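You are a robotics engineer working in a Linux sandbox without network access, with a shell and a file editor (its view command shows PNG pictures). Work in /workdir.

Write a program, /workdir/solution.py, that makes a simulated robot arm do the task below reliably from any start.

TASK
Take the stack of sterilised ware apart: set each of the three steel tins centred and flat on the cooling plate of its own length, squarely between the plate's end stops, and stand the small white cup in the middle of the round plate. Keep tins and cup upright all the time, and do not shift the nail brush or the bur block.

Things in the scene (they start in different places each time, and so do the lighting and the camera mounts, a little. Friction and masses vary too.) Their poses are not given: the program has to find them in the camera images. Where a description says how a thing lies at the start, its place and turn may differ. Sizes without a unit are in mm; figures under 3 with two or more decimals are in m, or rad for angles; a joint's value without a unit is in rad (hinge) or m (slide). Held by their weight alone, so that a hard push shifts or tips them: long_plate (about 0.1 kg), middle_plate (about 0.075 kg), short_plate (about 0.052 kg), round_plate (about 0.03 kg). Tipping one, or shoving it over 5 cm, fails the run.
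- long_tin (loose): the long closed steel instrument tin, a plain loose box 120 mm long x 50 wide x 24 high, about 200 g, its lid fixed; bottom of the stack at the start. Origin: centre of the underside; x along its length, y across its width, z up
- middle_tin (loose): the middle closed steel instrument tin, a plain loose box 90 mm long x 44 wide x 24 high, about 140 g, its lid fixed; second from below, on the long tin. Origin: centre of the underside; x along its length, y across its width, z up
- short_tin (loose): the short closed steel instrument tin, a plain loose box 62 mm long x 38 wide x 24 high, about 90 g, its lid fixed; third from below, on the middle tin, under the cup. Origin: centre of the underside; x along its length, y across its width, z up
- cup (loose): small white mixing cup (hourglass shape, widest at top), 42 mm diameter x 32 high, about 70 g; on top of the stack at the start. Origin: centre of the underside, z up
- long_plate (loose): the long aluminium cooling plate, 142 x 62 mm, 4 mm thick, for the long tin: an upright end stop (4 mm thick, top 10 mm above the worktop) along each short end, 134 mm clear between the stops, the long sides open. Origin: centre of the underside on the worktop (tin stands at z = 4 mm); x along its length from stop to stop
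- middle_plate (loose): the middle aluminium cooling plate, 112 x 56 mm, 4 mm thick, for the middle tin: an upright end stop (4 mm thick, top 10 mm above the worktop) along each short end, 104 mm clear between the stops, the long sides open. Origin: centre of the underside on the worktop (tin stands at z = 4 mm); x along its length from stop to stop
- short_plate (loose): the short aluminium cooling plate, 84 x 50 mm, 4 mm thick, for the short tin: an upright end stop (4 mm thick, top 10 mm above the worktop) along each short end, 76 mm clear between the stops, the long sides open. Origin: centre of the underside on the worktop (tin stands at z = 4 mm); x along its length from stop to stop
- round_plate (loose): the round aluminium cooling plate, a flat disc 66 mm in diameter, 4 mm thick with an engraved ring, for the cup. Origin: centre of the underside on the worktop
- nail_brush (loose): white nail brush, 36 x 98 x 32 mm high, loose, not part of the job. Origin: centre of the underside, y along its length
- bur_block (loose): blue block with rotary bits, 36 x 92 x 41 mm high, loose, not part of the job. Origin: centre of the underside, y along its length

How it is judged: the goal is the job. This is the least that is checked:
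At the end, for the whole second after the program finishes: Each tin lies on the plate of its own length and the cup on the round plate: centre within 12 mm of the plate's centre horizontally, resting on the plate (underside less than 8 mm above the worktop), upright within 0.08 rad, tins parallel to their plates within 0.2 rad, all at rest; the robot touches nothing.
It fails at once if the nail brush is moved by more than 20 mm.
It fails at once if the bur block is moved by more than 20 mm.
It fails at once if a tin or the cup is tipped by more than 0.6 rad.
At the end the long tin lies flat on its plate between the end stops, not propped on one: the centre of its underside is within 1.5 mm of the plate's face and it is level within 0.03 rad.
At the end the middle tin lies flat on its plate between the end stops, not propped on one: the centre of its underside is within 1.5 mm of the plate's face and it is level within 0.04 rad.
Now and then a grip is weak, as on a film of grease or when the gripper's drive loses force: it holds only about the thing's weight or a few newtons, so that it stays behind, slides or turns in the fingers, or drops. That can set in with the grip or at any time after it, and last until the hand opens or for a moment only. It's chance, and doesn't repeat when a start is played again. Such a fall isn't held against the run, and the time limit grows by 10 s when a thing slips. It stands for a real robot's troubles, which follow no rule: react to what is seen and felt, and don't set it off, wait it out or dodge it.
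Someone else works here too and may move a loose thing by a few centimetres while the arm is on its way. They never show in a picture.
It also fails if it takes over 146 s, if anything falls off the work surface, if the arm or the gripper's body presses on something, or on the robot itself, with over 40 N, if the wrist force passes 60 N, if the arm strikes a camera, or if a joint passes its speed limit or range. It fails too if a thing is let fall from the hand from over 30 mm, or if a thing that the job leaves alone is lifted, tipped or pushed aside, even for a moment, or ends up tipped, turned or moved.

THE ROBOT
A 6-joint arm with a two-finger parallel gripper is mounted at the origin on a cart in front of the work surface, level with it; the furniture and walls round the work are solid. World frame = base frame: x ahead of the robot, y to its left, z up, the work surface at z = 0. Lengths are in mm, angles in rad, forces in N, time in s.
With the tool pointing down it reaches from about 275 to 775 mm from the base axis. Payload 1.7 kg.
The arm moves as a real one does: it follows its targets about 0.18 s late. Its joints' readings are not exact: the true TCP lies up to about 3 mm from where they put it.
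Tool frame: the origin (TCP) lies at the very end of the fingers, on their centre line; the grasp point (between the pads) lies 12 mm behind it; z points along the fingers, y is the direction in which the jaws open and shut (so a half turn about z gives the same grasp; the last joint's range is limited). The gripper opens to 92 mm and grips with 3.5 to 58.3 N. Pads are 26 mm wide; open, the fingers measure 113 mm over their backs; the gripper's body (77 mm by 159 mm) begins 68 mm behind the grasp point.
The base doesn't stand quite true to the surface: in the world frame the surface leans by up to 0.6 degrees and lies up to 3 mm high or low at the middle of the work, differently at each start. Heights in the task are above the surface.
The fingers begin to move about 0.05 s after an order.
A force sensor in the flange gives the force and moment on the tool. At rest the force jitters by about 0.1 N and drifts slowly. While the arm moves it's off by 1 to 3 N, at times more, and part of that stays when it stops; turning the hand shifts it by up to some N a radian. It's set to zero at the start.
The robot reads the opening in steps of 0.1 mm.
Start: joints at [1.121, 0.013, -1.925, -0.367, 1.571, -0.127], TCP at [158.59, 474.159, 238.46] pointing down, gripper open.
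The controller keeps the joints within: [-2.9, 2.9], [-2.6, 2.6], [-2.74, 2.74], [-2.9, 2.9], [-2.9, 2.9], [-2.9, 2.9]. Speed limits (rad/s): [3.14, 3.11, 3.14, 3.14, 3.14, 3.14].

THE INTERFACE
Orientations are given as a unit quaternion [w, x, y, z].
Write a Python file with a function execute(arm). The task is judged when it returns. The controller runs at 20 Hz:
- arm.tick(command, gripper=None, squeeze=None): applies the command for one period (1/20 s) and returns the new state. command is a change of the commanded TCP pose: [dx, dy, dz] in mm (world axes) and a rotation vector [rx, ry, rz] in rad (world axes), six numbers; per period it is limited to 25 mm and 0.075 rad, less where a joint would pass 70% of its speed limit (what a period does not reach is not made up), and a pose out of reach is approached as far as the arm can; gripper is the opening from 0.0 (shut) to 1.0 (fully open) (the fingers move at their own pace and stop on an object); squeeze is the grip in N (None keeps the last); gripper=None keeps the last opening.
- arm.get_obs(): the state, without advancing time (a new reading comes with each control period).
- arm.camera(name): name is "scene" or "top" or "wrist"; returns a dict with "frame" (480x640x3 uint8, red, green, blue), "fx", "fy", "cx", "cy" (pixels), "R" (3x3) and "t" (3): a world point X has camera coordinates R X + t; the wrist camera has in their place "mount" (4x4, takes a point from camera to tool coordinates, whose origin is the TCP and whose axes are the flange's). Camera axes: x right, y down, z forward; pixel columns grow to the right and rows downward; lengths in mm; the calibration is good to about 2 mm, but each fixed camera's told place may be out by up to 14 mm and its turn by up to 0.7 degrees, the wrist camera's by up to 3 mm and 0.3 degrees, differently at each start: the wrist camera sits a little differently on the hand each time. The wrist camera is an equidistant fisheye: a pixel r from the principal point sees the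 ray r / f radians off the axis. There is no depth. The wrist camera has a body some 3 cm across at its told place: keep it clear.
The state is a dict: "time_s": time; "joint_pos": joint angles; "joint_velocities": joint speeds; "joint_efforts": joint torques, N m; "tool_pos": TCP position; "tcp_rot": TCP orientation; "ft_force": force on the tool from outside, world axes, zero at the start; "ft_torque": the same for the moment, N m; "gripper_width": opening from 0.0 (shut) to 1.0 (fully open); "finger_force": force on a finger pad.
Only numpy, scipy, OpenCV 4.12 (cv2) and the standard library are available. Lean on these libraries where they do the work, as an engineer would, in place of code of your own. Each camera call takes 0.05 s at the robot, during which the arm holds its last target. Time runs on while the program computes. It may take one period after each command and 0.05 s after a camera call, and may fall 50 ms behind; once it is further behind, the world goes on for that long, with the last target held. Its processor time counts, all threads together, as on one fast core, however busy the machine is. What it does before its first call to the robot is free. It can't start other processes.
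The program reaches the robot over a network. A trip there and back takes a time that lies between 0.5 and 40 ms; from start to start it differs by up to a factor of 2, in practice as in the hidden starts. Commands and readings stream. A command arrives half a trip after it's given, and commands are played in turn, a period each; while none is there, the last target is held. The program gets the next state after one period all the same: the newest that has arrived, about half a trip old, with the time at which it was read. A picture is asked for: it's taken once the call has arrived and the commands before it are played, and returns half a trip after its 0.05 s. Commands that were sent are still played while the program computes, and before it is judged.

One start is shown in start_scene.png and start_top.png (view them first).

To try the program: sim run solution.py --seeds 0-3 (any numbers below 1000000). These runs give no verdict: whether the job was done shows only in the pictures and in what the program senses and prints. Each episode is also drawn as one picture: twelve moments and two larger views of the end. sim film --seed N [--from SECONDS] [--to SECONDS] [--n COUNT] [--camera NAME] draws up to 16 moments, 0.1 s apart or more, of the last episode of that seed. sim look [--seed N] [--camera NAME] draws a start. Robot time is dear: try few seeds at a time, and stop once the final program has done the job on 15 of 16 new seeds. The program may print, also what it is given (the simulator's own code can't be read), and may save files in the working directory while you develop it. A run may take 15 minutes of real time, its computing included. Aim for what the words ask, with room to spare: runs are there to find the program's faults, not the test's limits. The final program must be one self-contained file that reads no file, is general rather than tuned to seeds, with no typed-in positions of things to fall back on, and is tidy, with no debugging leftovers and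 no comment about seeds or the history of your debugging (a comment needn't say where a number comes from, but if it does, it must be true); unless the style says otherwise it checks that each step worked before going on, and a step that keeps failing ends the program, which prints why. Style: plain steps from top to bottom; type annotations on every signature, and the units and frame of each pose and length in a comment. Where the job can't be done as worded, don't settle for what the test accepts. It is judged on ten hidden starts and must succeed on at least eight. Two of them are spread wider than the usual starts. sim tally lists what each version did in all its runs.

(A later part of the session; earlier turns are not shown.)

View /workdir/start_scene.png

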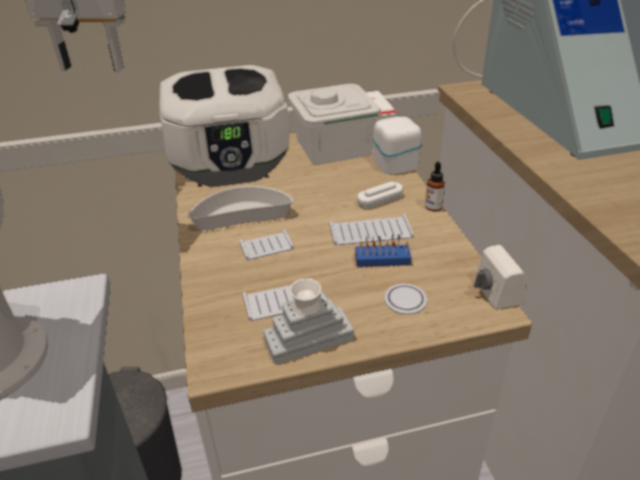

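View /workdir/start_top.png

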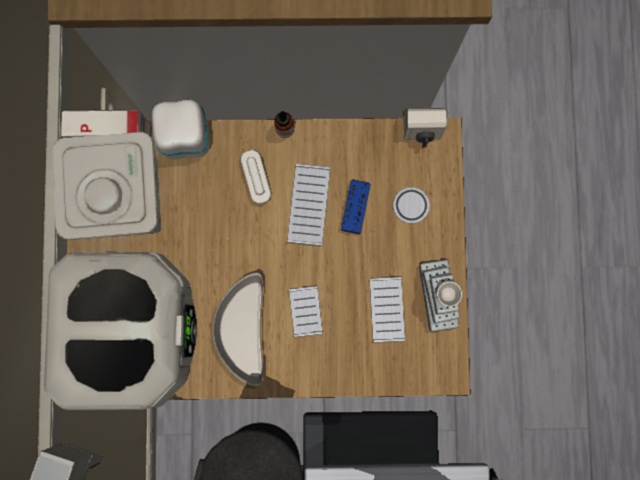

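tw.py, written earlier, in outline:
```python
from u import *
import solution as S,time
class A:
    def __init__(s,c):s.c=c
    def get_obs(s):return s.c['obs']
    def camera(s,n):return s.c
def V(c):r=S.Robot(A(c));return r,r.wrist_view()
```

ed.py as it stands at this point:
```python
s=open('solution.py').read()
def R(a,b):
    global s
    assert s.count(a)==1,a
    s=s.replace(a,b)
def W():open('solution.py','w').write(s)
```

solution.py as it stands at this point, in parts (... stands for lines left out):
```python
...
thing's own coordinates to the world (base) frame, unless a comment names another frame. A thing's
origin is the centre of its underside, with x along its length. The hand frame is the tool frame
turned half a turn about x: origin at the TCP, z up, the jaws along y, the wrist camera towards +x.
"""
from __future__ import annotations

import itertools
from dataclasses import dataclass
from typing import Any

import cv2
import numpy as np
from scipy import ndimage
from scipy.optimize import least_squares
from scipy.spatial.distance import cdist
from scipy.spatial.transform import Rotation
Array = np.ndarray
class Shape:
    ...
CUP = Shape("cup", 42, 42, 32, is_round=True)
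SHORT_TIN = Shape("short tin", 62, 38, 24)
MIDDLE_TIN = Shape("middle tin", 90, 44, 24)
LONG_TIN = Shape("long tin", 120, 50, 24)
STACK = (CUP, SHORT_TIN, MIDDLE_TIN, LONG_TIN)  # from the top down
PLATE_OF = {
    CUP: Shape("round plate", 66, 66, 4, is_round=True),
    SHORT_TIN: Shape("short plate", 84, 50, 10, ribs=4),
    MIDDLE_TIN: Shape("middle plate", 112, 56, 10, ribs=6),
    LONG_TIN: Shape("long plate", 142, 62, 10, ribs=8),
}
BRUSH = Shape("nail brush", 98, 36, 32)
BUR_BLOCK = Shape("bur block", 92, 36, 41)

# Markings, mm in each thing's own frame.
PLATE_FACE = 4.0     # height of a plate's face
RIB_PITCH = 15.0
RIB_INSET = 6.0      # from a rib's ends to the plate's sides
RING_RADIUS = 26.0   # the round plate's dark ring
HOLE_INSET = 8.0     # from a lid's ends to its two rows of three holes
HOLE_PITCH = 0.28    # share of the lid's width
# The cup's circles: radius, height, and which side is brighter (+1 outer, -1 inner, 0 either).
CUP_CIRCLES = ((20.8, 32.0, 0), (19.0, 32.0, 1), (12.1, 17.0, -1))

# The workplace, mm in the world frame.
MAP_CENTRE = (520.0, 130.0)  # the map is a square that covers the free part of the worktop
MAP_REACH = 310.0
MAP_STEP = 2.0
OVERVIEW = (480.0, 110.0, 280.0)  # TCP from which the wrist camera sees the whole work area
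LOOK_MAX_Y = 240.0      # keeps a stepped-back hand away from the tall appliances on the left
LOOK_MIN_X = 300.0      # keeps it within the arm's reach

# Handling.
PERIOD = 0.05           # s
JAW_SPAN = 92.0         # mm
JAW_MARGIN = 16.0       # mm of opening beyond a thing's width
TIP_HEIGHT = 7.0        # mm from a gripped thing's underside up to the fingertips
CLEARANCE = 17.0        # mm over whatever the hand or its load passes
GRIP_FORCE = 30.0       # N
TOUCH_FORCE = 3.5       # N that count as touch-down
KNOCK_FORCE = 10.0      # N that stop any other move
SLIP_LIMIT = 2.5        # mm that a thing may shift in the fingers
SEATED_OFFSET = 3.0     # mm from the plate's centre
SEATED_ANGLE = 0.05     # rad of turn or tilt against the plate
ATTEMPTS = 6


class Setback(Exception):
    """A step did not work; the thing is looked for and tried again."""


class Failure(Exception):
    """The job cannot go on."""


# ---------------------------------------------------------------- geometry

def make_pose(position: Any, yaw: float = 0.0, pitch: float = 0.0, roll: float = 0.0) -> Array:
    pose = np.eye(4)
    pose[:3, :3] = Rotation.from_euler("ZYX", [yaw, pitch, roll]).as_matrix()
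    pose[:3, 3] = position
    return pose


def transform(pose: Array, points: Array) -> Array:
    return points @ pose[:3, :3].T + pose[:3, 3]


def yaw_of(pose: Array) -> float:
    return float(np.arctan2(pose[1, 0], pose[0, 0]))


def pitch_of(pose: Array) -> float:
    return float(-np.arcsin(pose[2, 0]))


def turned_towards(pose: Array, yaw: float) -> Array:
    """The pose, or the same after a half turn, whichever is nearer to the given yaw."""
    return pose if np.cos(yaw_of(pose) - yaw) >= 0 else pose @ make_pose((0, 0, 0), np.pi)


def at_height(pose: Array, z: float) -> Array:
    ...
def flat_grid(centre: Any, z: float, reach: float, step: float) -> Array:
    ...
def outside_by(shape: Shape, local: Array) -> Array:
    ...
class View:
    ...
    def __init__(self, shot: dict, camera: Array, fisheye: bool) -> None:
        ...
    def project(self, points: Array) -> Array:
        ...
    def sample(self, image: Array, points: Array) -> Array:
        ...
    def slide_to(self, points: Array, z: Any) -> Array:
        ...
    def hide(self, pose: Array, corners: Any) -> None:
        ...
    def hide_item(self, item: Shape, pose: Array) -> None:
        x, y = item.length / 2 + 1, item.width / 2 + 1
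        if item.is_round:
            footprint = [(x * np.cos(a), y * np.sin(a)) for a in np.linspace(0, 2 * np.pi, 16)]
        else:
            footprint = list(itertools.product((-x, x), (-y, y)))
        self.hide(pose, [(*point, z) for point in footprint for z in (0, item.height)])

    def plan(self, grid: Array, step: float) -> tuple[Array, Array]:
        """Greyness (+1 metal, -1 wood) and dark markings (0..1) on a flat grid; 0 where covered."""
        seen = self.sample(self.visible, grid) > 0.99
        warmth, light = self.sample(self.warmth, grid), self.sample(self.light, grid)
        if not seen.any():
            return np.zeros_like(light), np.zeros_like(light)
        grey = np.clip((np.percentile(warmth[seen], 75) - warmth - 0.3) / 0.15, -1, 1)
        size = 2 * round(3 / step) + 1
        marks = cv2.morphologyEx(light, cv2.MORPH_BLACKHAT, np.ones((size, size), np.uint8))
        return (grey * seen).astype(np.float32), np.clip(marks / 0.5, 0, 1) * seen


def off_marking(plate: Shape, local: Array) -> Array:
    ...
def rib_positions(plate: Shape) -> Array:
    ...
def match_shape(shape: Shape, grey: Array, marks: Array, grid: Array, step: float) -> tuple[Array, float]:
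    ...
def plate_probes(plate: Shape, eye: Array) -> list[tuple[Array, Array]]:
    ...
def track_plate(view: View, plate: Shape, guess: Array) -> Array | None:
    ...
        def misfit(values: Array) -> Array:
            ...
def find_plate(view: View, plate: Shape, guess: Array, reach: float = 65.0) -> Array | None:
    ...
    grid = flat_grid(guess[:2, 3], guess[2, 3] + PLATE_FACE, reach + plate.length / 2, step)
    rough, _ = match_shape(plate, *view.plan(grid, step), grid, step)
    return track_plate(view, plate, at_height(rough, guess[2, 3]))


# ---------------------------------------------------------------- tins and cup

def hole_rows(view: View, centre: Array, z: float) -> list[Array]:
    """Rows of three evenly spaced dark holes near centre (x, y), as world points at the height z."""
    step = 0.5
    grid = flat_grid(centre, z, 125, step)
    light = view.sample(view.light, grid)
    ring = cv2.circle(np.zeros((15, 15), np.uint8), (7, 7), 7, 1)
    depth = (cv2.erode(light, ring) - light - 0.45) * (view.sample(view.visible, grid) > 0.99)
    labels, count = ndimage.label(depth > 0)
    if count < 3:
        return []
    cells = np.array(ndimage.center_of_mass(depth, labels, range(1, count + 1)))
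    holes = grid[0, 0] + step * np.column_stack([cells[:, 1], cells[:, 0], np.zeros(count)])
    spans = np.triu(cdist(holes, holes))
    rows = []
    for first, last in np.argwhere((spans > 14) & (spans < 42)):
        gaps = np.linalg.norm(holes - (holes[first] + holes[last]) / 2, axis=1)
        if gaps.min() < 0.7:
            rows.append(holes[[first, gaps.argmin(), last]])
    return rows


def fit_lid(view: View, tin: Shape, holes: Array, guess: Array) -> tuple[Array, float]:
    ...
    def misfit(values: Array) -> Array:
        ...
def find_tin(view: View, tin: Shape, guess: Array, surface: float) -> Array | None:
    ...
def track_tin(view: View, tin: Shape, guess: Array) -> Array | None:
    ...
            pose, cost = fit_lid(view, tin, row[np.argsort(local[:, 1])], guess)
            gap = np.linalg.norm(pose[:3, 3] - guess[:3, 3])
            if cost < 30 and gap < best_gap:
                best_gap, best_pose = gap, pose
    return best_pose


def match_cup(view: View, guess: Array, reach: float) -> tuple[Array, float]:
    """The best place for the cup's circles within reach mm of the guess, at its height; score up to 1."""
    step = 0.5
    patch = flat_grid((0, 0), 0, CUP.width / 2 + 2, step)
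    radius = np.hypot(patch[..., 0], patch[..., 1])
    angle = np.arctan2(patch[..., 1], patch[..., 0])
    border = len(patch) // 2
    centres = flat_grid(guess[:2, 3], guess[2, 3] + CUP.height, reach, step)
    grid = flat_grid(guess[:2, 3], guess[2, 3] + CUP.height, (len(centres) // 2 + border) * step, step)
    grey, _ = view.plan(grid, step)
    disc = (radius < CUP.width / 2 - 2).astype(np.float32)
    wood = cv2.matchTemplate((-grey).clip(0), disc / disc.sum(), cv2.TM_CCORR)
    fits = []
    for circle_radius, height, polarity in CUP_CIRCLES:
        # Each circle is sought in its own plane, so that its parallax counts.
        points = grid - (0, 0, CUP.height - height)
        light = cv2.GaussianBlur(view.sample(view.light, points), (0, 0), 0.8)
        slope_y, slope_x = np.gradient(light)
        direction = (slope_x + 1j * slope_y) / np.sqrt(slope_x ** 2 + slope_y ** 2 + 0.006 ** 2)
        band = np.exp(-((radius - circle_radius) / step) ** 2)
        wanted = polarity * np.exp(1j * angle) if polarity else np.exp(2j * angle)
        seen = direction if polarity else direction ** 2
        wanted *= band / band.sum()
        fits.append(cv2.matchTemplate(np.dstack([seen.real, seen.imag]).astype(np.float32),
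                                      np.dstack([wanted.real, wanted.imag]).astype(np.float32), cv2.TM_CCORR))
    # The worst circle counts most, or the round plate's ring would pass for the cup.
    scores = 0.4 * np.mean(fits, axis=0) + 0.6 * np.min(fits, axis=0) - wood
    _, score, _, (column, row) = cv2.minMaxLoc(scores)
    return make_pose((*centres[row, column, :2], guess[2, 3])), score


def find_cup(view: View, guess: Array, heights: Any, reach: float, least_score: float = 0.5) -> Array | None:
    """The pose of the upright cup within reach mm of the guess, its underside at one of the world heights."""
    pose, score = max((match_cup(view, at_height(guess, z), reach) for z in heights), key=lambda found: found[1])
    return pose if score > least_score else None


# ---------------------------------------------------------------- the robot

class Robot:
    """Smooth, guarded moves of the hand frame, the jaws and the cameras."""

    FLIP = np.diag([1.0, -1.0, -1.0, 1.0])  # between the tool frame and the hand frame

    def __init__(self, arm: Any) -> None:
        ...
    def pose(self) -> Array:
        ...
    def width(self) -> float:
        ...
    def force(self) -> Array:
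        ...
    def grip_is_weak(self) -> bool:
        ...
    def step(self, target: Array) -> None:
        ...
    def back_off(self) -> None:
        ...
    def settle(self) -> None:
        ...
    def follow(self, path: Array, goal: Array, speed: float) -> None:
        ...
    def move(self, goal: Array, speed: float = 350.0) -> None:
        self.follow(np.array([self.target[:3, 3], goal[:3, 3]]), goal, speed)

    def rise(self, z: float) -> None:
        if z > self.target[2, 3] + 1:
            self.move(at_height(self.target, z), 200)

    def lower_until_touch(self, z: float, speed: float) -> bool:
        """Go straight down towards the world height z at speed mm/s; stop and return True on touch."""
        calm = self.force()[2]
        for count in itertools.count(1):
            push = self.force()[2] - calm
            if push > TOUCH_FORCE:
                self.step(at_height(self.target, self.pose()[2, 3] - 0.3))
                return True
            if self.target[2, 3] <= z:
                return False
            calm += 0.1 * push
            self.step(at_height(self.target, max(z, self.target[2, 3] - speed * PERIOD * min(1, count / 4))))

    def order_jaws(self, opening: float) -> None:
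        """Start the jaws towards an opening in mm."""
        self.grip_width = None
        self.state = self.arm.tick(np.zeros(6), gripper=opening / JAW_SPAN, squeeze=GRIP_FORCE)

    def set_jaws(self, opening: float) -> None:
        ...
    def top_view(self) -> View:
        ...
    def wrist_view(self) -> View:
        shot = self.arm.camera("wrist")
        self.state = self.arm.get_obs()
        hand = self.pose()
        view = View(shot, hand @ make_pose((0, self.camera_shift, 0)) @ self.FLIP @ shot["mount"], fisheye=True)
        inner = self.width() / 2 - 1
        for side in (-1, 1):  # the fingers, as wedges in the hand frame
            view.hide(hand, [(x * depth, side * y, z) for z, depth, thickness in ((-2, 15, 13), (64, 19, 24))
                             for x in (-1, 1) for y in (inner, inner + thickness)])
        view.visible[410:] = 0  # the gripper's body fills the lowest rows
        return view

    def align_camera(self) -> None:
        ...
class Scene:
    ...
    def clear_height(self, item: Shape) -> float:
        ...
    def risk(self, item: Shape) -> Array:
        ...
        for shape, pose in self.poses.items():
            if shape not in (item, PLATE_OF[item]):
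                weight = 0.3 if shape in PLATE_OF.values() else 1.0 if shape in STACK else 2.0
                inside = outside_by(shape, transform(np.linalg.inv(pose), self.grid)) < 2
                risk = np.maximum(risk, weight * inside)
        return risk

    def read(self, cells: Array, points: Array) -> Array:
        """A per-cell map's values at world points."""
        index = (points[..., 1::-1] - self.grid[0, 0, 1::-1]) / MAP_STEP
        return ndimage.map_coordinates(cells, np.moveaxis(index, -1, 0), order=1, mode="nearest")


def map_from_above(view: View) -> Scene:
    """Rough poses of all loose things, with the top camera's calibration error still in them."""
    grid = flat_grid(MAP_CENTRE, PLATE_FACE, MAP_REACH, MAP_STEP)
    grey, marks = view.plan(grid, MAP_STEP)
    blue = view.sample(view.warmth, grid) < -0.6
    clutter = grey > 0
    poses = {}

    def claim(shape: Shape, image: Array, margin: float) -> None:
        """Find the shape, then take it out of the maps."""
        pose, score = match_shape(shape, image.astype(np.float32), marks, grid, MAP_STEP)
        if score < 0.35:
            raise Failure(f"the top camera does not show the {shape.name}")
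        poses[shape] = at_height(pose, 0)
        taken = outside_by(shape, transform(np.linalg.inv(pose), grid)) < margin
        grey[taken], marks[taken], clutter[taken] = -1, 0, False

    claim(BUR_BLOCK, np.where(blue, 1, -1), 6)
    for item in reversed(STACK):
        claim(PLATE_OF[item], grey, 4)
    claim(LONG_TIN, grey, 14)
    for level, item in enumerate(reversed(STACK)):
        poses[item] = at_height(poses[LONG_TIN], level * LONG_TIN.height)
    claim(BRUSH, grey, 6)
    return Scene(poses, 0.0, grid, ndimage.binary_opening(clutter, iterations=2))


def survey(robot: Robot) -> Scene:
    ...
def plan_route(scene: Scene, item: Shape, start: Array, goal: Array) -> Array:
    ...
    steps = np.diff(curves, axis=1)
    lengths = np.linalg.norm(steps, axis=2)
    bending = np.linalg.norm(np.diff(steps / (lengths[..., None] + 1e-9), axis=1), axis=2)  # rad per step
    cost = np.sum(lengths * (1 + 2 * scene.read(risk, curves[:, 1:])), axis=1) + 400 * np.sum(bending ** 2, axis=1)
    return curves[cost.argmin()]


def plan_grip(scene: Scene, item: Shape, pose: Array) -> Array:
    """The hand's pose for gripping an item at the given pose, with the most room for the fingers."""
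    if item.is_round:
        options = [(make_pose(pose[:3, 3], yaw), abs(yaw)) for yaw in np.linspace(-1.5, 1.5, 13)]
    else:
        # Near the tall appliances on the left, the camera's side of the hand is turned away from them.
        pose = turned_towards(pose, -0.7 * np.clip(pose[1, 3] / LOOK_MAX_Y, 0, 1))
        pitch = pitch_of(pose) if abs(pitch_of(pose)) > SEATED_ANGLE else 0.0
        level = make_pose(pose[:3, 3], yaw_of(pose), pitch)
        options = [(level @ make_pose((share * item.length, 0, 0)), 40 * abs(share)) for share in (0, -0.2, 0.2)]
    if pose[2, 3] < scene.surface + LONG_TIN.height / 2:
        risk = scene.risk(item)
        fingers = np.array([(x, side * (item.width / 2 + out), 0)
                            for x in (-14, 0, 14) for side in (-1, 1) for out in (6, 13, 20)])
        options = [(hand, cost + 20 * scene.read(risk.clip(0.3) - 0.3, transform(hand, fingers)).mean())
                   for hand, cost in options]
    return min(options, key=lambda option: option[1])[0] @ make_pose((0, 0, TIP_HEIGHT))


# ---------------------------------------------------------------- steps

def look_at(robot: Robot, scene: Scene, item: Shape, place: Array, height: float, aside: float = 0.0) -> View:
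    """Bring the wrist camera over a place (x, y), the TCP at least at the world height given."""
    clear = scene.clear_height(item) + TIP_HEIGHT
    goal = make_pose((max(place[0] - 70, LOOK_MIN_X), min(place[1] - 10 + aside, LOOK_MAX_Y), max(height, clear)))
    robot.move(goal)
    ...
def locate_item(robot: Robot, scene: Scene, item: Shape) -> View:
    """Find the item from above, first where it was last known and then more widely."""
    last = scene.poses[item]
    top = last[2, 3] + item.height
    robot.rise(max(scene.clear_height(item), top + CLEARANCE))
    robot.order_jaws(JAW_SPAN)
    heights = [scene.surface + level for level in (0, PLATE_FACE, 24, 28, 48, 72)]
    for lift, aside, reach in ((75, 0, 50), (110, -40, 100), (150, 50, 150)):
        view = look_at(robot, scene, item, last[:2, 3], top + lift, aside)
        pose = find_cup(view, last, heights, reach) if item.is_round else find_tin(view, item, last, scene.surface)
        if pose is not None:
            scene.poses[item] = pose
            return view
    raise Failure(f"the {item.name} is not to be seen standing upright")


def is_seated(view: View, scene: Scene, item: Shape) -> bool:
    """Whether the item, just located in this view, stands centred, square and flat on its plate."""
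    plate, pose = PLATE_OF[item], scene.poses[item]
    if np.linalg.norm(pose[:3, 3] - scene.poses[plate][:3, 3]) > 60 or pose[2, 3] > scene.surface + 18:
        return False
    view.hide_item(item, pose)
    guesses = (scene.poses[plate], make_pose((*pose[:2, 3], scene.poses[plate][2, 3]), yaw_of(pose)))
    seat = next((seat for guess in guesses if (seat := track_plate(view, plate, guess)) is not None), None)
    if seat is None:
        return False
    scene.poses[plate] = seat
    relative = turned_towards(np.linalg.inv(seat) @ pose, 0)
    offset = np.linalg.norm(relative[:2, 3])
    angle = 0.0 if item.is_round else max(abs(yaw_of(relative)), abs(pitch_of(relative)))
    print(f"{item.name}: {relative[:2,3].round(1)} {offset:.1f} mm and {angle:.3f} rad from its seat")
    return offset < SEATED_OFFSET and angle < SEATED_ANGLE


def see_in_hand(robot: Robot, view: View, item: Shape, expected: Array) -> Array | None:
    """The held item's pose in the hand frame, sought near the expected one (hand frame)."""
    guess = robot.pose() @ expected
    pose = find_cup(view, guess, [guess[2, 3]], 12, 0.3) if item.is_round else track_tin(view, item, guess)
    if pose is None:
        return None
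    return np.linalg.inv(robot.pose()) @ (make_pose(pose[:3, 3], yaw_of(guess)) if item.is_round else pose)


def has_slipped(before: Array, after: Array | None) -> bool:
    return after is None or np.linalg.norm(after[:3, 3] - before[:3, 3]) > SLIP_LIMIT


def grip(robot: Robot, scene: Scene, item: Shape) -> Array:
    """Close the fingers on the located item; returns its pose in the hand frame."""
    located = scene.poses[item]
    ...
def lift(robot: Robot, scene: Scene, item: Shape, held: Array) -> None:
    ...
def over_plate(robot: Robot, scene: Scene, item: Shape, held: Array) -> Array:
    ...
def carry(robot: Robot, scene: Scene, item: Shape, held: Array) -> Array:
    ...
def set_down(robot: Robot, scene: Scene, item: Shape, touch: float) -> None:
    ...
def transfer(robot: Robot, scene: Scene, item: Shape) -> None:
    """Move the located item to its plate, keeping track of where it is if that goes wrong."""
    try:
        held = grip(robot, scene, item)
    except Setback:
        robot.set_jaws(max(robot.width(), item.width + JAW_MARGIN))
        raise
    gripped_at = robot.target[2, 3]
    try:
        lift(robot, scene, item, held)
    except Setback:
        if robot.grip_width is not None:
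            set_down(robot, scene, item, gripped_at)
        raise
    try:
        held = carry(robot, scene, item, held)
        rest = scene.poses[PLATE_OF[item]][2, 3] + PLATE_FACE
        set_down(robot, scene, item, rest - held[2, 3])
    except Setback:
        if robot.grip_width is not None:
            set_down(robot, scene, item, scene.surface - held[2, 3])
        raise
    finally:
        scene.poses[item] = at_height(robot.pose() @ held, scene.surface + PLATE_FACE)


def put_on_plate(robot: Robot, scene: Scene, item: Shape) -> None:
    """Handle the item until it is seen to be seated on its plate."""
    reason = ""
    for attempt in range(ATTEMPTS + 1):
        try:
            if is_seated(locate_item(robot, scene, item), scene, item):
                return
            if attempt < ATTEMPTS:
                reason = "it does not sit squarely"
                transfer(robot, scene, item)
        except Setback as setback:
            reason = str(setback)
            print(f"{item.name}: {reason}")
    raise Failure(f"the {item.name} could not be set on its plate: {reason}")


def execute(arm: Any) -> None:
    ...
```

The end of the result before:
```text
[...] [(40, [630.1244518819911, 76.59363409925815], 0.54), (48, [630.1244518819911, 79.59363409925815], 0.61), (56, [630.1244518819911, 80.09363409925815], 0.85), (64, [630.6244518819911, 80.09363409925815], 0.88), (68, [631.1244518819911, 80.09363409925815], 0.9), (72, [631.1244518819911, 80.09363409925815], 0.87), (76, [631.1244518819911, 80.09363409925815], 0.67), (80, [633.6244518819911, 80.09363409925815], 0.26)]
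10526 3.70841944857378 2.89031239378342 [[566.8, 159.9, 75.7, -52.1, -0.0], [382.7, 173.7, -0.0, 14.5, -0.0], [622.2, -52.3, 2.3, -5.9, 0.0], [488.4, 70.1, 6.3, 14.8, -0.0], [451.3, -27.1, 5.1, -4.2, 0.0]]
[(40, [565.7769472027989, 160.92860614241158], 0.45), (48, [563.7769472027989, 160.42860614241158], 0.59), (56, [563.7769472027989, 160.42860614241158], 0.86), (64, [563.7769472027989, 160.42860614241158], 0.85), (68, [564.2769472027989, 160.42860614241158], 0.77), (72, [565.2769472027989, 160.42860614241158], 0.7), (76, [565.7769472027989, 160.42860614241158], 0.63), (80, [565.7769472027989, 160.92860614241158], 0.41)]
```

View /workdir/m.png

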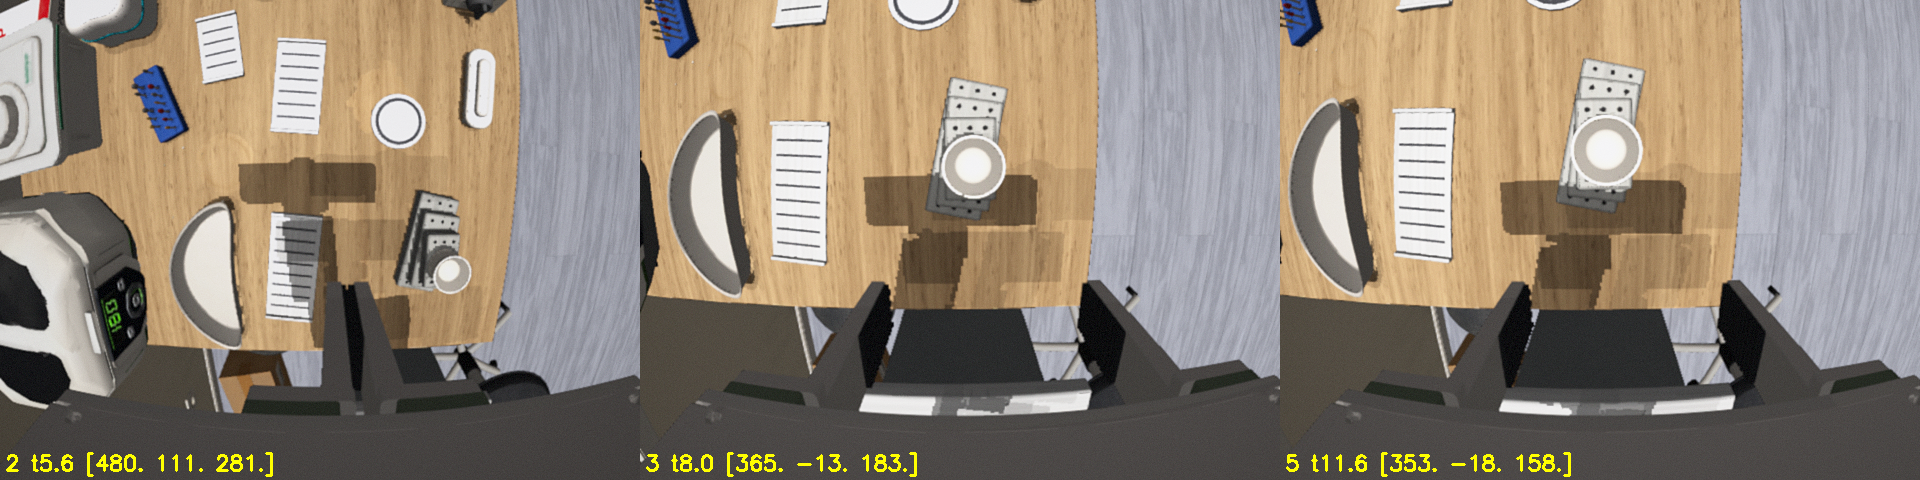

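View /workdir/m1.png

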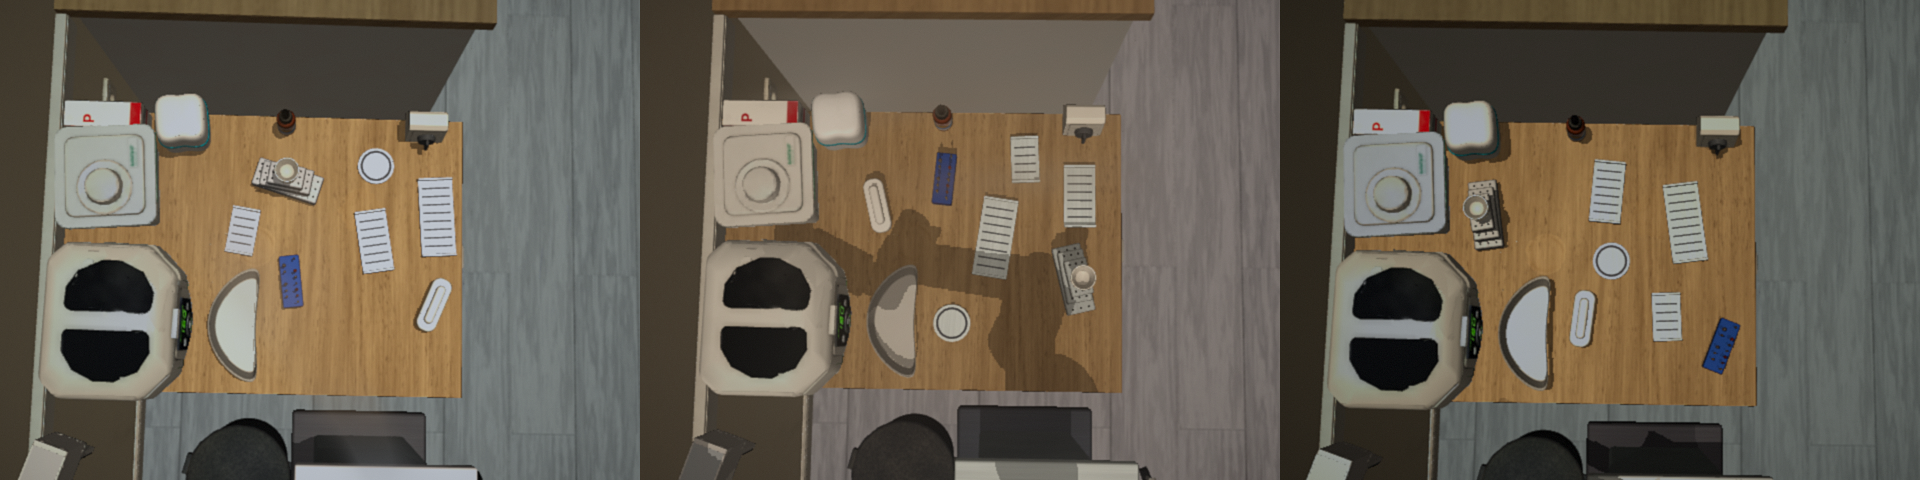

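```bash
cd /workdir; wc solution.py; python3 - <<'E'
s=open('solution.py').read()
s+='''
KNOCK_FORCE=25
def execute(arm):
    r=Robot(arm);r.move(make_pose(OVERVIEW));r.set_jaws(64)
    r.move(make_pose((600,280,80)))
    def probe(x,y,yaw,roll,z0,z1):
        r.move(make_pose((x,y,z0),yaw,0,roll),150)
        f=r.force();m=r.state['ft_torque']
        t=r.lower_until_touch(z1,14);p=r.pose()[:3,3].round(1);r.step(r.target)
        print(x,y,yaw,roll,t,p,(r.force()-f).round(1),(r.state['ft_torque']-m).round(2))
        r.back_off();r.rise(z0)
    for x,y,yaw,roll in [(600,352,0,0),(600,350,0,.1),(600,350,0,.16),(600,350,0,.24),(580,345,-.2,.16),(580,345,.2,.16),(640,310,0,0),(670,290,0,0)]:
        probe(x,y,yaw,roll,45,12)
    r.move(make_pose((600,280,120)))
    probe(670,190,-1.57,0,45,6)
    r.rise(120)
    probe(685,-50,-1.57,0,45,14)
    r.rise(120)
    probe(560,310,0,0,60,48)
    r.move(make_pose((560,290,60),-1.15));probe(535,330,-1.15,0,60,12)
'''
open('p3.py','w').write(s)
E
sim run p3.py --seeds 6; cat > rad.py <<'E'
from tw import *
import glob
Vs=[]
for fn in sorted(glob.glob('d/r*.pkl')):
    Sh=pickle.load(open(fn,'rb'))[0]
    class B:
        i=0
        def get_obs(s):return Sh[max(s.i-1,0)]['obs']
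        def camera(s,n):s.i+=1;return Sh[s.i-1]
    r=S.Robot(B());r.move=r.order_jaws=lambda *a:0
    sc=S.survey(r)
    P=np.array([sc.poses[p][:3,3] for p in S.PLATE_OF.values()])
    v=r.wrist_view();v2=r.wrist_view();p,_=S.match_cup(v,S.at_height(sc.poses[S.CUP],68+sc.surface),50)
    z=None
    for i in range(8,14):
        r.arm.i=i;t=S.find_tin(r.wrist_view(),S.SHORT_TIN,S.at_height(p,48),0)
        if t is not None and t[2,3]>40:z=t[2,3]+24;break
    print(fn,P[:,2],z-72)
    Vs.append((v,v2,S.at_height(p,z)))
for pol,h,rs in ((0,32,np.arange(19.6,21.5,.2)),(1,32,np.arange(17.8,19.7,.2)),(-1,17,np.arange(11,12.9,.2))):
    for j in (0,1):
        o=[]
        for rr in rs:
            S.CUP_CIRCLES=((rr,h,pol),);o.append(np.mean([S.match_cup(v[j],v[2],4)[1] for v in Vs]))
        print(rs,np.array(o))
E
OMP_NUM_THREADS=1 python3 rad.py
```

```text
  862  5370 41818 solution.py
seed 6: stopped at 48.35 s: the program stopped with an error, or used up its computing time (48.35 s)
  peaks (forces smoothed over 0.04 s; joint_speed as a share of its limit): {'wrist_N': 35.74, 'joint_speed': 0.34}
  printed:
    Traceback (most recent call last):
      File "/workdir/p3.py", line 879, in execute
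        probe(685,-50,-1.57,0,45,14)
        ~~~~~^^^^^^^^^^^^^^^^^^^^^^^
      File "/workdir/p3.py", line 869, in probe
        r.move(make_pose((x,y,z0),yaw,0,roll),150)
        ~~~~~~^^^^^^^^^^^^^^^^^^^^^^^^^^^^^^^^^^^^
      File "/workdir/p3.py", line 494, in move
        self.follow(np.array([self.target[:3, 3], goal[:3, 3]]), goal, speed)
        ~~~~~~~~~~~^^^^^^^^^^^^^^^^^^^^^^^^^^^^^^^^^^^^^^^^^^^^^^^^^^^^^^^^^^
      File "/workdir/p3.py", line 486, in follow
        raise Setback("the hand met something")
    program.Setback: the hand met something
    600 352 0 0 True [600.6 352.5  33.3] [-8.5 -5.6  9.5] [-0.16  0.97  0.38]
    600 350 0 0.1 True [600.  350.4  26.3] [-9.3 -6.9 10.9] [-0.04  1.14  0.73]
    600 350 0 0.16 False [600.1 350.2  14.7] [ 0.5 -0.2  0.4] [-0.01  0.02  0.02]
    600 350 0 0.24 False [600.2 350.1  14.7] [ 0.9  0.1 -0. ] [-0.01  0.02 -0.01]
    580 345 -0.2 0.16 False [580.1 345.2  14.7] [-0.5  0.  -0.2] [-0.   -0.   -0.01]
    580 345 0.2 0.16 False [580.1 345.2  14.7] [ 0.1  0.2 -0.1] [ 0.   -0.02 -0.  ]
    640 310 0 0 True [641.5 310.6  22.5] [-3.2 -1.   8.9] [-0.48  0.53 -0.1 ]
    670 290 0 0 False [670.2 290.1  14.7] [ 0.3  0.5 -0.1] [ 0.01 -0.02 -0.01]
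    670 190 -1.57 0 False [670.1 190.2   8.4] [0.1 0.3 0.3] [-0.01 -0.01  0.  ]
seed 6 drawn, picture: /workdir/pics/film_14_6.png
1 run
d/r10526.pkl [-0.03  2.29  6.29  5.13] 4.597007982291103
d/r11268.pkl [0.04 4.13 4.38 1.76] 0.8675484814151844
d/r13128.pkl [-3.77  0.9   0.18 -0.61] -0.6230754250251778
d/r14143.pkl [-3.64  0.62 -0.11 -3.45] -1.8018542094833947
d/r14513.pkl [-0.83  2.08  1.41  1.01] 0.052218686099621436
d/r14620.pkl [-0.01  1.5   4.58  5.78] 3.3048951701710934
d/r14651.pkl [-2.83  1.38  0.49 -0.88] 1.3384768817279564
d/r15037.pkl [-1.99  1.65 -0.3  -1.93] -0.3076778369473345
[19.6 19.8 20.  20.2 20.4 20.6 20.8 21.  21.2 21.4] [ 0.12  0.12  0.1   0.07  0.07  0.07  0.05  0.02 -0.01 -0.05]
[19.6 19.8 20.  20.2 20.4 20.6 20.8 21.  21.2 21.4] [0.75 0.75 0.74 0.72 0.7  0.69 0.67 0.64 0.6  0.53]
[17.8 18.  18.2 18.4 18.6 18.8 19.  19.2 19.4 19.6] [ 0.07  0.13  0.15  0.17  0.16  0.13  0.06 -0.1  -0.36 -0.6 ]
[17.8 18.  18.2 18.4 18.6 18.8 19.  19.2 19.4 19.6] [0.63 0.72 0.78 0.82 0.83 0.81 0.77 0.68 0.55 0.42]
[11.  11.2 11.4 11.6 11.8 12.  12.2 12.4 12.6 12.8] [0.16 0.18 0.19 0.19 0.19 0.19 0.19 0.19 0.19 0.18]
[11.  11.2 11.4 11.6 11.8 12.  12.2 12.4 12.6 12.8] [0.76 0.78 0.8  0.81 0.81 0.81 0.8  0.78 0.76 0.71]
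```

```bash
cd /workdir; python3 - <<'E'
from ed import *
import ed
def between(a,b,new):
    i=ed.s.index(a);j=ed.s.index(b,i);ed.s=ed.s[:i]+new+ed.s[j:]
R("from dataclasses import dataclass\n","from dataclasses import dataclass\nfrom functools import cached_property\n")
R("RING_RADIUS = 26.0 ","RING_RADIUS = 25.8 ")
R("((20.8, 32.0, 0), (19.0, 32.0, 1), (12.1, 17.0, -1))","((20.4, 32.0, 0), (18.5, 32.0, 1), (11.9, 17.0, -1))")
R("LOOK_MAX_Y = 240.0      # keeps a stepped-back hand away from the tall appliances on the left","LOOK_MAX_Y = 225.0      # keeps a stepped-back hand away from the fixtures")
R('''keeps it within the arm's reach
''','''keeps it within the arm's reach
# Tall fixtures along the left, which extend away in +y: x from, x to, y from, top above the worktop.
FIXTURES = np.array([
    (280, 460, 335, 200), (460, 485, 358, 200), (485, 510, 378, 200), (510, 532, 396, 200),  # the appliance
    (560, 750, 397, 102), (560, 750, 415, 114),  # the rim and the lid of the grey tub
    (703, 790, 318, 102),                        # the white box
], float)
# The underside of the gripper's body and of the wrist camera, mm in the hand frame.
HAND_POINTS = np.array([*itertools.product((-38, 0, 38), (-80, -40, 40, 80), (80,)), (96, -5, 146), (96, 25, 146)], float)
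''')
R("SLIP_LIMIT = 2.5 ","SLIP_LIMIT = 3.0 ")
R("SEATED_OFFSET = 3.0 ","SEATED_OFFSET = 4.0 ")
R("# rad of turn or tilt against the plate","# rad of turn against the plate")
R("ATTEMPTS = 6","MAX_LEAN = 0.28         # rad that the hand may lean sideways to keep its body off a fixture\nATTEMPTS = 6")
R("yaw: float = 0.0, pitch: float = 0.0, roll: float = 0.0","yaw: float = 0.0, roll: float = 0.0")
R('from_euler("ZYX", [yaw, pitch, roll])','from_euler("ZX", [yaw, roll])')
between("def pitch_of","def turned_towards","")
R('''    def plan(self, grid''','''    @cached_property
    def wood(self) -> float:
        """The warmth of the worktop in this picture."""
        grid = flat_grid(MAP_CENTRE, 0, 240, 8)
        return float(np.percentile(self.sample(self.warmth, grid)[self.sample(self.visible, grid) > 0.99], 75))

    def plan(self, grid''')
R('''        if not seen.any():
            return np.zeros_like(light), np.zeros_like(light)
        grey = np.clip((np.percentile(warmth[seen], 75) - warmth''','''        grey = np.clip((self.wood - warmth''')
between("def hole_rows","def match_cup",'''def lid_holes(tin: Shape) -> Array:
    """The six holes of a lid in the tin's frame: the +x row, then the -x row."""
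    return np.array([(end * (tin.length / 2 - HOLE_INSET), k * HOLE_PITCH * tin.width, tin.height)
                     for end in (1, -1) for k in (-1, 0, 1)])


def dark_spots(view: View, centre: Array, z: float, reach: float) -> Array:
    """Hole-sized dark spots within reach mm of centre (x, y), as world points at the height z."""
    step = 0.5
    grid = flat_grid(centre, z, reach, step)
    light = view.sample(view.light, grid)
    ring = cv2.circle(np.zeros((15, 15), np.uint8), (7, 7), 7, 1)
    depth = cv2.erode(light, ring) - light - 0.45
    labels, count = ndimage.label(depth > 0)
    cells = np.array(ndimage.center_of_mass(depth, labels, range(1, count + 1))).reshape(-1, 2)
    return grid[0, 0] + step * np.column_stack([cells[:, 1], cells[:, 0], np.zeros(count)])


def track_tin(view: View, tin: Shape, guess: Array, least_holes: int, height_doubt: float) -> Array | None:
    """A tin's pose from its lid's holes, if it lies within about 6 mm of the guess.

    height_doubt is the uncertainty of the guess's height in mm.
    """
    model = transform(guess, lid_holes(tin))
    spots = dark_spots(view, guess[:2, 3], guess[2, 3] + tin.height, tin.length / 2 + 20)
    if len(spots) < least_holes:
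        return None
    gaps = cdist(view.slide_to(model, spots[0, 2]), spots)
    matched = gaps.min(axis=1) < 6
    if matched.sum() < least_holes:
        return None

    def misfit(values: Array) -> Array:
        holes = transform(guess @ make_pose(values[:3], values[3]), lid_holes(tin))
        errors = (view.slide_to(holes, spots[0, 2]) - spots[gaps.argmin(axis=1)])[matched, :2]
        return np.r_[errors.ravel() / 0.4, values[2] / height_doubt, values[3] / 0.05]

    result = least_squares(misfit, np.zeros(4), loss="soft_l1", x_scale=(1, 1, 1, 0.02))
    return guess @ make_pose(result.x[:3], result.x[3]) if result.cost < 5 * matched.sum() else None


def find_tin(view: View, tin: Shape, guess: Array, surface: float, reach: float) -> Array | None:
    """The pose of a tin with a bare lid within reach mm of the guess, at any turn and level."""
    z, eye_z = guess[2, 3] + tin.height, view.camera[2, 3]
    spots = dark_spots(view, guess[:2, 3], z, reach + tin.length / 2) @ (1, 1j, 0)  # x + iy
    model = lid_holes(tin) @ (1, 1j, 0)
    # Any two spots may be a pair of opposite holes; that fixes the turn, the scale and so the height.
    first, second, hole = np.indices((len(spots), len(spots), 3)).reshape(3, -1)
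    factors = (spots[first] - spots[second]) / (model[hole] - model[hole + 3])
    centres = spots[first] - factors * model[hole]
    lid_z = eye_z - (eye_z - z) / (np.abs(factors) + 1e-9)
    possible = np.flatnonzero(np.abs(lid_z - surface - 2 * tin.height) < tin.height + 14)
    if not len(possible):
        return None
    predicted = centres[possible, None] + factors[possible, None] * model
    costs = np.sum(np.abs(predicted[..., None] - spots).min(axis=2).clip(max=1.8) ** 2, axis=1)
    if costs.min() > 6:  # mm squared; one missing hole passes, two do not
        return None
    best = possible[costs.argmin()]
    lid = view.slide_to(np.array([centres[best].real, centres[best].imag, z]), lid_z[best])
    return track_tin(view, tin, make_pose(lid - (0, 0, tin.height), np.angle(factors[best])), 5, 10)


''')
R('''# ---------------------------------------------------------------- the robot''','''def triangulate(item: Shape, pose: Array, view: View, second_pose: Array, second_view: View) -> Array | None:
    """The item's pose from two sightings of its top; None if they cannot be of the same place."""
    tops = [seen[:3, 3] + (0, 0, item.height) for seen in (pose, second_pose)]
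    rises = np.arange(-9, 9.1, 0.25)  # mm, from the first sighting's height
    first, second = view.slide_to(tops[0], tops[0][2] + rises), second_view.slide_to(tops[1], tops[0][2] + rises)
    gaps = np.linalg.norm(first - second, axis=1)
    best = np.argmin((gaps / 0.6) ** 2 + (rises / 2.5) ** 2)
    if gaps[best] > 3:
        return None
    return make_pose((first[best] + second[best]) / 2 - (0, 0, item.height), yaw_of(second_pose))


# ---------------------------------------------------------------- the robot''')
between("    def lower_until_touch","    def order_jaws",'''    def lower_until_touch(self, due: float, speed: float) -> bool:
        """Go straight down at speed mm/s, and slowly near the world height due; True once it touches."""
        calm = self.force()[2]
        for count in itertools.count(1):
            push = self.force()[2] - calm
            if push > TOUCH_FORCE:
                self.step(at_height(self.target, self.pose()[2, 3]))
                return True
            if self.target[2, 3] < due - 9:
                return False
            calm += 0.1 * push
            pace = speed * min(1, count / 4) if self.target[2, 3] > due + 8 else TOUCH_SPEED
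            self.step(make_pose((0, 0, -pace * PERIOD)) @ self.target)

''')
R("KNOCK_FORCE = 10.0 ","TOUCH_SPEED = 9.0       # mm/s\nKNOCK_FORCE = 10.0 ")
R("view.visible[410:] = 0","view.visible[395:] = 0")
R('''    def read(self, cells''','''    def fouls(self, hand: Array) -> bool:
        """Whether the hand's body or camera would be inside a fixture at this pose."""
        x, y, z = transform(hand, HAND_POINTS).T[..., None]
        x_from, x_to, y_from, top = FIXTURES.T
        return bool(np.any((x > x_from) & (x < x_to) & (y > y_from) & (z < self.surface + top)))

    def read(self, cells''')
R("grid) < -0.6","grid) < view.wood - 1.0")
R("if score < 0.35:","if score < 0.35 and shape not in (BRUSH, BUR_BLOCK):")
between("def plan_grip","# ---------------------------------------------------------------- steps",'''def plan_hand(scene: Scene, item: Shape, rest: Array, held_options: list[Array]) -> Array:
    """The hand's pose for holding an item that rests at the given pose.

    held_options are places (hand frame) that the item may have between the fingers, the best first.
    The hand stays upright unless only a lean keeps its body off a fixture; a tin then rests on one edge.
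    """
    if item.is_round:
        yaws = [(yaw, abs(yaw)) for yaw in np.linspace(-1.5, 1.5, 21)]
        leans = [0.0]
    else:
        # Near the fixtures, the camera's side of the hand is turned away from them.
        yaws = [(yaw_of(turned_towards(rest, -0.7 * np.clip(rest[1, 3] / LOOK_MAX_Y, 0, 1))), 0.0)]
        leans = np.linspace(-MAX_LEAN, MAX_LEAN, 29)
    on_worktop = rest[2, 3] < scene.surface + LONG_TIN.height / 2
    obstacles = (scene.risk(item) > 0.5) * float(on_worktop)
    fingers = np.array([(x, side * (item.width / 2 + out), 0)
                        for x in (-14, 0, 14) for side in (-1, 1) for out in (6, 13, 20)])
    options = []
    for (yaw, yaw_cost), lean, (rank, held) in itertools.product(yaws, leans, enumerate(held_options)):
        hand = make_pose(rest[:3, 3] + (0, 0, item.width / 2 * abs(np.sin(lean))), yaw, lean) @ make_pose(-held)
        crowding = scene.read(obstacles, transform(hand, fingers)).mean()
        options.append((1000 * scene.fouls(hand) + 40 * crowding + 100 * abs(lean) + yaw_cost + 8 * (rank > 0), hand))
    return min(options, key=lambda option: option[0])[1]


def plan_grip(scene: Scene, item: Shape) -> Array:
    """The hand's pose for picking the item up: at its middle, or along a tin where there is more room."""
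    shares = (0.0,) if item.is_round else (0.0, -0.2, 0.2)
    return plan_hand(scene, item, scene.poses[item], [np.array([share * item.length, 0, -TIP_HEIGHT]) for share in shares])


def plan_seat(scene: Scene, item: Shape, held: Array) -> Array:
    """The hand's pose at which the held item (hand frame) comes to rest on its plate."""
    return plan_hand(scene, item, scene.poses[PLATE_OF[item]] @ make_pose((0, 0, PLATE_FACE)), [held[:3, 3]])


''')
R("    heights = [scene.surface + level for level in (0, PLATE_FACE, 24, 28, 48, 72)]","    heights = [scene.surface + level for level in (2, 26, 48, 72)]  # on the worktop, a plate or tins")
R("        pose = find_cup(view, last, heights, reach) if item.is_round else find_tin(view, item, last, scene.surface)\n",'''        if item.is_round:
            pose = find_cup(view, last, heights, reach)
        else:
            pose = find_tin(view, item, last, scene.surface, reach)
''')
R("((75, 0, 50), (110","((75, 0, 60), (110")
R("max(abs(yaw_of(relative)), abs(pitch_of(relative)))","abs(yaw_of(relative))")
R("stands centred, square and flat on its plate.","stands centred and square on its plate.")
between("def see_in_hand","def has_slipped",'''def see_in_hand(robot: Robot, view: View, item: Shape, expected: Array) -> Array | None:
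    """The held item's pose in the hand frame, sought near the expected one (hand frame)."""
    guess = robot.pose() @ expected
    if item.is_round:
        pose = find_cup(view, guess, [guess[2, 3]], 12, 0.25)
    else:
        pose = track_tin(view, item, guess, 3, 2)  # the gripper's body may hide the rear row of holes
    return None if pose is None else np.linalg.inv(robot.pose()) @ pose


''')
between("def grip(","def put_on_plate",'''def grip(robot: Robot, scene: Scene, item: Shape, first_view: View) -> Array:
    """Close the fingers on the item located in first_view; returns its pose in the hand frame."""
    located = scene.poses[item]
    hover = max(located[2, 3] + item.height + CLEARANCE, scene.clear_height(item))
    robot.order_jaws(item.width + JAW_MARGIN)
    robot.move(at_height(plan_grip(scene, item), hover))
    view = robot.wrist_view()
    seen = find_cup(view, located, [located[2, 3]], 12, 0.35) if item.is_round else track_tin(view, item, located, 5, 4)
    pose = None if seen is None else triangulate(item, located, first_view, seen, view)
    if pose is None:
        raise Setback("it is not where it was seen")
    scene.poses[item] = pose

    robot.move(plan_grip(scene, item), 90)
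    robot.set_jaws(0)
    if abs(robot.width() - item.width) > 5:
        raise Setback(f"the fingers closed to {robot.width():.1f} mm")
    robot.grip_width = robot.width()

    # The jaws have centred the item and turned it square to them.
    along = transform(np.linalg.inv(robot.pose()), pose[:3, 3])[0]
    held = see_in_hand(robot, robot.wrist_view(), item, make_pose((along, 0, -TIP_HEIGHT)))
    if held is None:
        raise Setback("it is not seen between the fingers")
    if robot.grip_is_weak():
        raise Setback("the grip is weak")
    return held


def lift(robot: Robot, scene: Scene, item: Shape, held: Array) -> Array:
    """Raise the item to its carrying height and check that it came along; returns its pose in the hand frame."""
    z = max(scene.clear_height(item), scene.poses[item][2, 3] + CLEARANCE) - held[2, 3]
    robot.move(make_pose((*robot.target[:2, 3], z), yaw_of(robot.target)), 150)
    now = see_in_hand(robot, robot.wrist_view(), item, held)
    if has_slipped(held, now):
        raise Setback("it slid in the fingers")
    if robot.grip_is_weak():
        raise Setback("the grip has weakened")
    return now


def carry(robot: Robot, scene: Scene, item: Shape, held: Array) -> Array:
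    """Bring the item over its plate, as that lies now; returns the item's pose in the hand frame."""
    plate, z = PLATE_OF[item], robot.target[2, 3]
    for aside in (0, -40, 40, None):
        seat = plan_seat(scene, item, held)
        goal = make_pose((*seat[:2, 3], z), yaw_of(seat))
        robot.follow(plan_route(scene, item, robot.target[:3, 3], goal[:3, 3]), goal, 260)
        view = robot.wrist_view()
        now = see_in_hand(robot, view, item, held)
        if has_slipped(held, now):
            print(f"{item.name}: it has slid in the fingers")
            held = held if item.is_round or now is None else now
        view.hide_item(item, robot.pose() @ held)
        pose = track_plate(view, plate, scene.poses[plate])
        if pose is not None:
            scene.poses[plate] = pose
            return held
        if aside is not None:
            print(f"{plate.name}: it is not where it was seen")
            view = look_at(robot, scene, item, scene.poses[plate][:2, 3] - (20, 0), z, aside)
            view.hide_item(item, robot.pose() @ held)
            pose = find_plate(view, plate, scene.poses[plate])
            scene.poses[plate] = scene.poses[plate] if pose is None else pose
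    raise Failure(f"the {plate.name} is not to be found")


def set_down(robot: Robot, item: Shape, rest: Array) -> None:
    """Lower the held item by touch to where the hand has the pose rest, and let go."""
    robot.move(at_height(rest, max(robot.target[2, 3], rest[2, 3])))
    speed, felt_at = 45.0, np.inf
    # A touch that comes early is believed only when it is felt twice at the same height.
    while robot.lower_until_touch(rest[2, 3], speed) and rest[2, 3] + 4 < robot.pose()[2, 3] < felt_at - 2:
        speed, felt_at = TOUCH_SPEED, robot.pose()[2, 3]
        robot.back_off()
        robot.settle()
    robot.settle()
    robot.set_jaws(item.width + JAW_MARGIN)


def transfer(robot: Robot, scene: Scene, item: Shape, view: View) -> None:
    """Move the item located in the view to its plate, keeping track of it if that goes wrong."""
    try:
        held = grip(robot, scene, item, view)
    except Setback:
        robot.set_jaws(item.width + JAW_MARGIN)
        raise
    gripped_at = robot.target
    try:
        held = lift(robot, scene, item, held)
    except Setback:
        if robot.grip_width is not None:
            set_down(robot, item, gripped_at)
        raise
    try:
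        held = carry(robot, scene, item, held)
        set_down(robot, item, plan_seat(scene, item, held))
    except Setback:
        if robot.grip_width is not None:
            set_down(robot, item, at_height(robot.target, scene.surface - held[2, 3]))
        raise
    finally:
        scene.poses[item] = at_height(robot.pose() @ held, scene.surface + PLATE_FACE)


''')
R('''            if is_seated(locate_item(robot, scene, item), scene, item):''','''            view = locate_item(robot, scene, item)
            if is_seated(view, scene, item):''')
R("transfer(robot, scene, item)\n","transfer(robot, scene, item, view)\n")
R("scene.poses[item] = at_height(robot.pose() @ held, scene.surface + PLATE_FACE)","""last = robot.pose() @ held
        scene.poses[item] = make_pose((*last[:2, 3], scene.surface + PLATE_FACE), yaw_of(last))""")
R("    return None if pose is None else np.linalg.inv(robot.pose()) @ pose\n","""    return None if pose is None else make_pose(transform(np.linalg.inv(robot.pose()), pose[:3, 3]))
""")
W()
E
cat > rp.py <<'E'
# replay: which tins does each logged wrist picture show, and with what margin
from tw import *
import glob,sys
for fn in sys.argv[1:]:
    Sh=pickle.load(open(f'd/r{fn}.pkl','rb'))[0]
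    for i,c in enumerate(Sh[3:],3):
        r,v=V(c);h=r.pose();g=h@S.make_pose((40,0,0));out=[]
        if r.width()<80:continue
        for t in S.STACK[1:]:
            p=S.find_tin(v,t,S.at_height(g,20),0,70)
            if p is not None:out.append((t.name[0],*f(p)[:4].round(1).tolist()))
        print(fn,i,h[:3,3].round(),out)
E
OMP_NUM_THREADS=1 python3 rp.py 13128 14513
```

```text
13128 3 [491. 201. 180.] []
13128 4 [553. 206. 122.] []
13128 8 [349. -29. 111.] []
Traceback (most recent call last):
  File "/workdir/rp.py", line 11, in <module>
    if p is not None:out.append((t.name[0],*f(p)[:4].round(1).tolist()))
                                            ~^^^
  File "/workdir/tw.py", line 9, in f
    def f(p):return None if p is None else np.r_[p[:3,3],S.yaw_of(p)*100,S.pitch_of(p)*100]
                                                                         ^^^^^^^^^^
AttributeError: module 'solution' has no attribute 'pitch_of'
```

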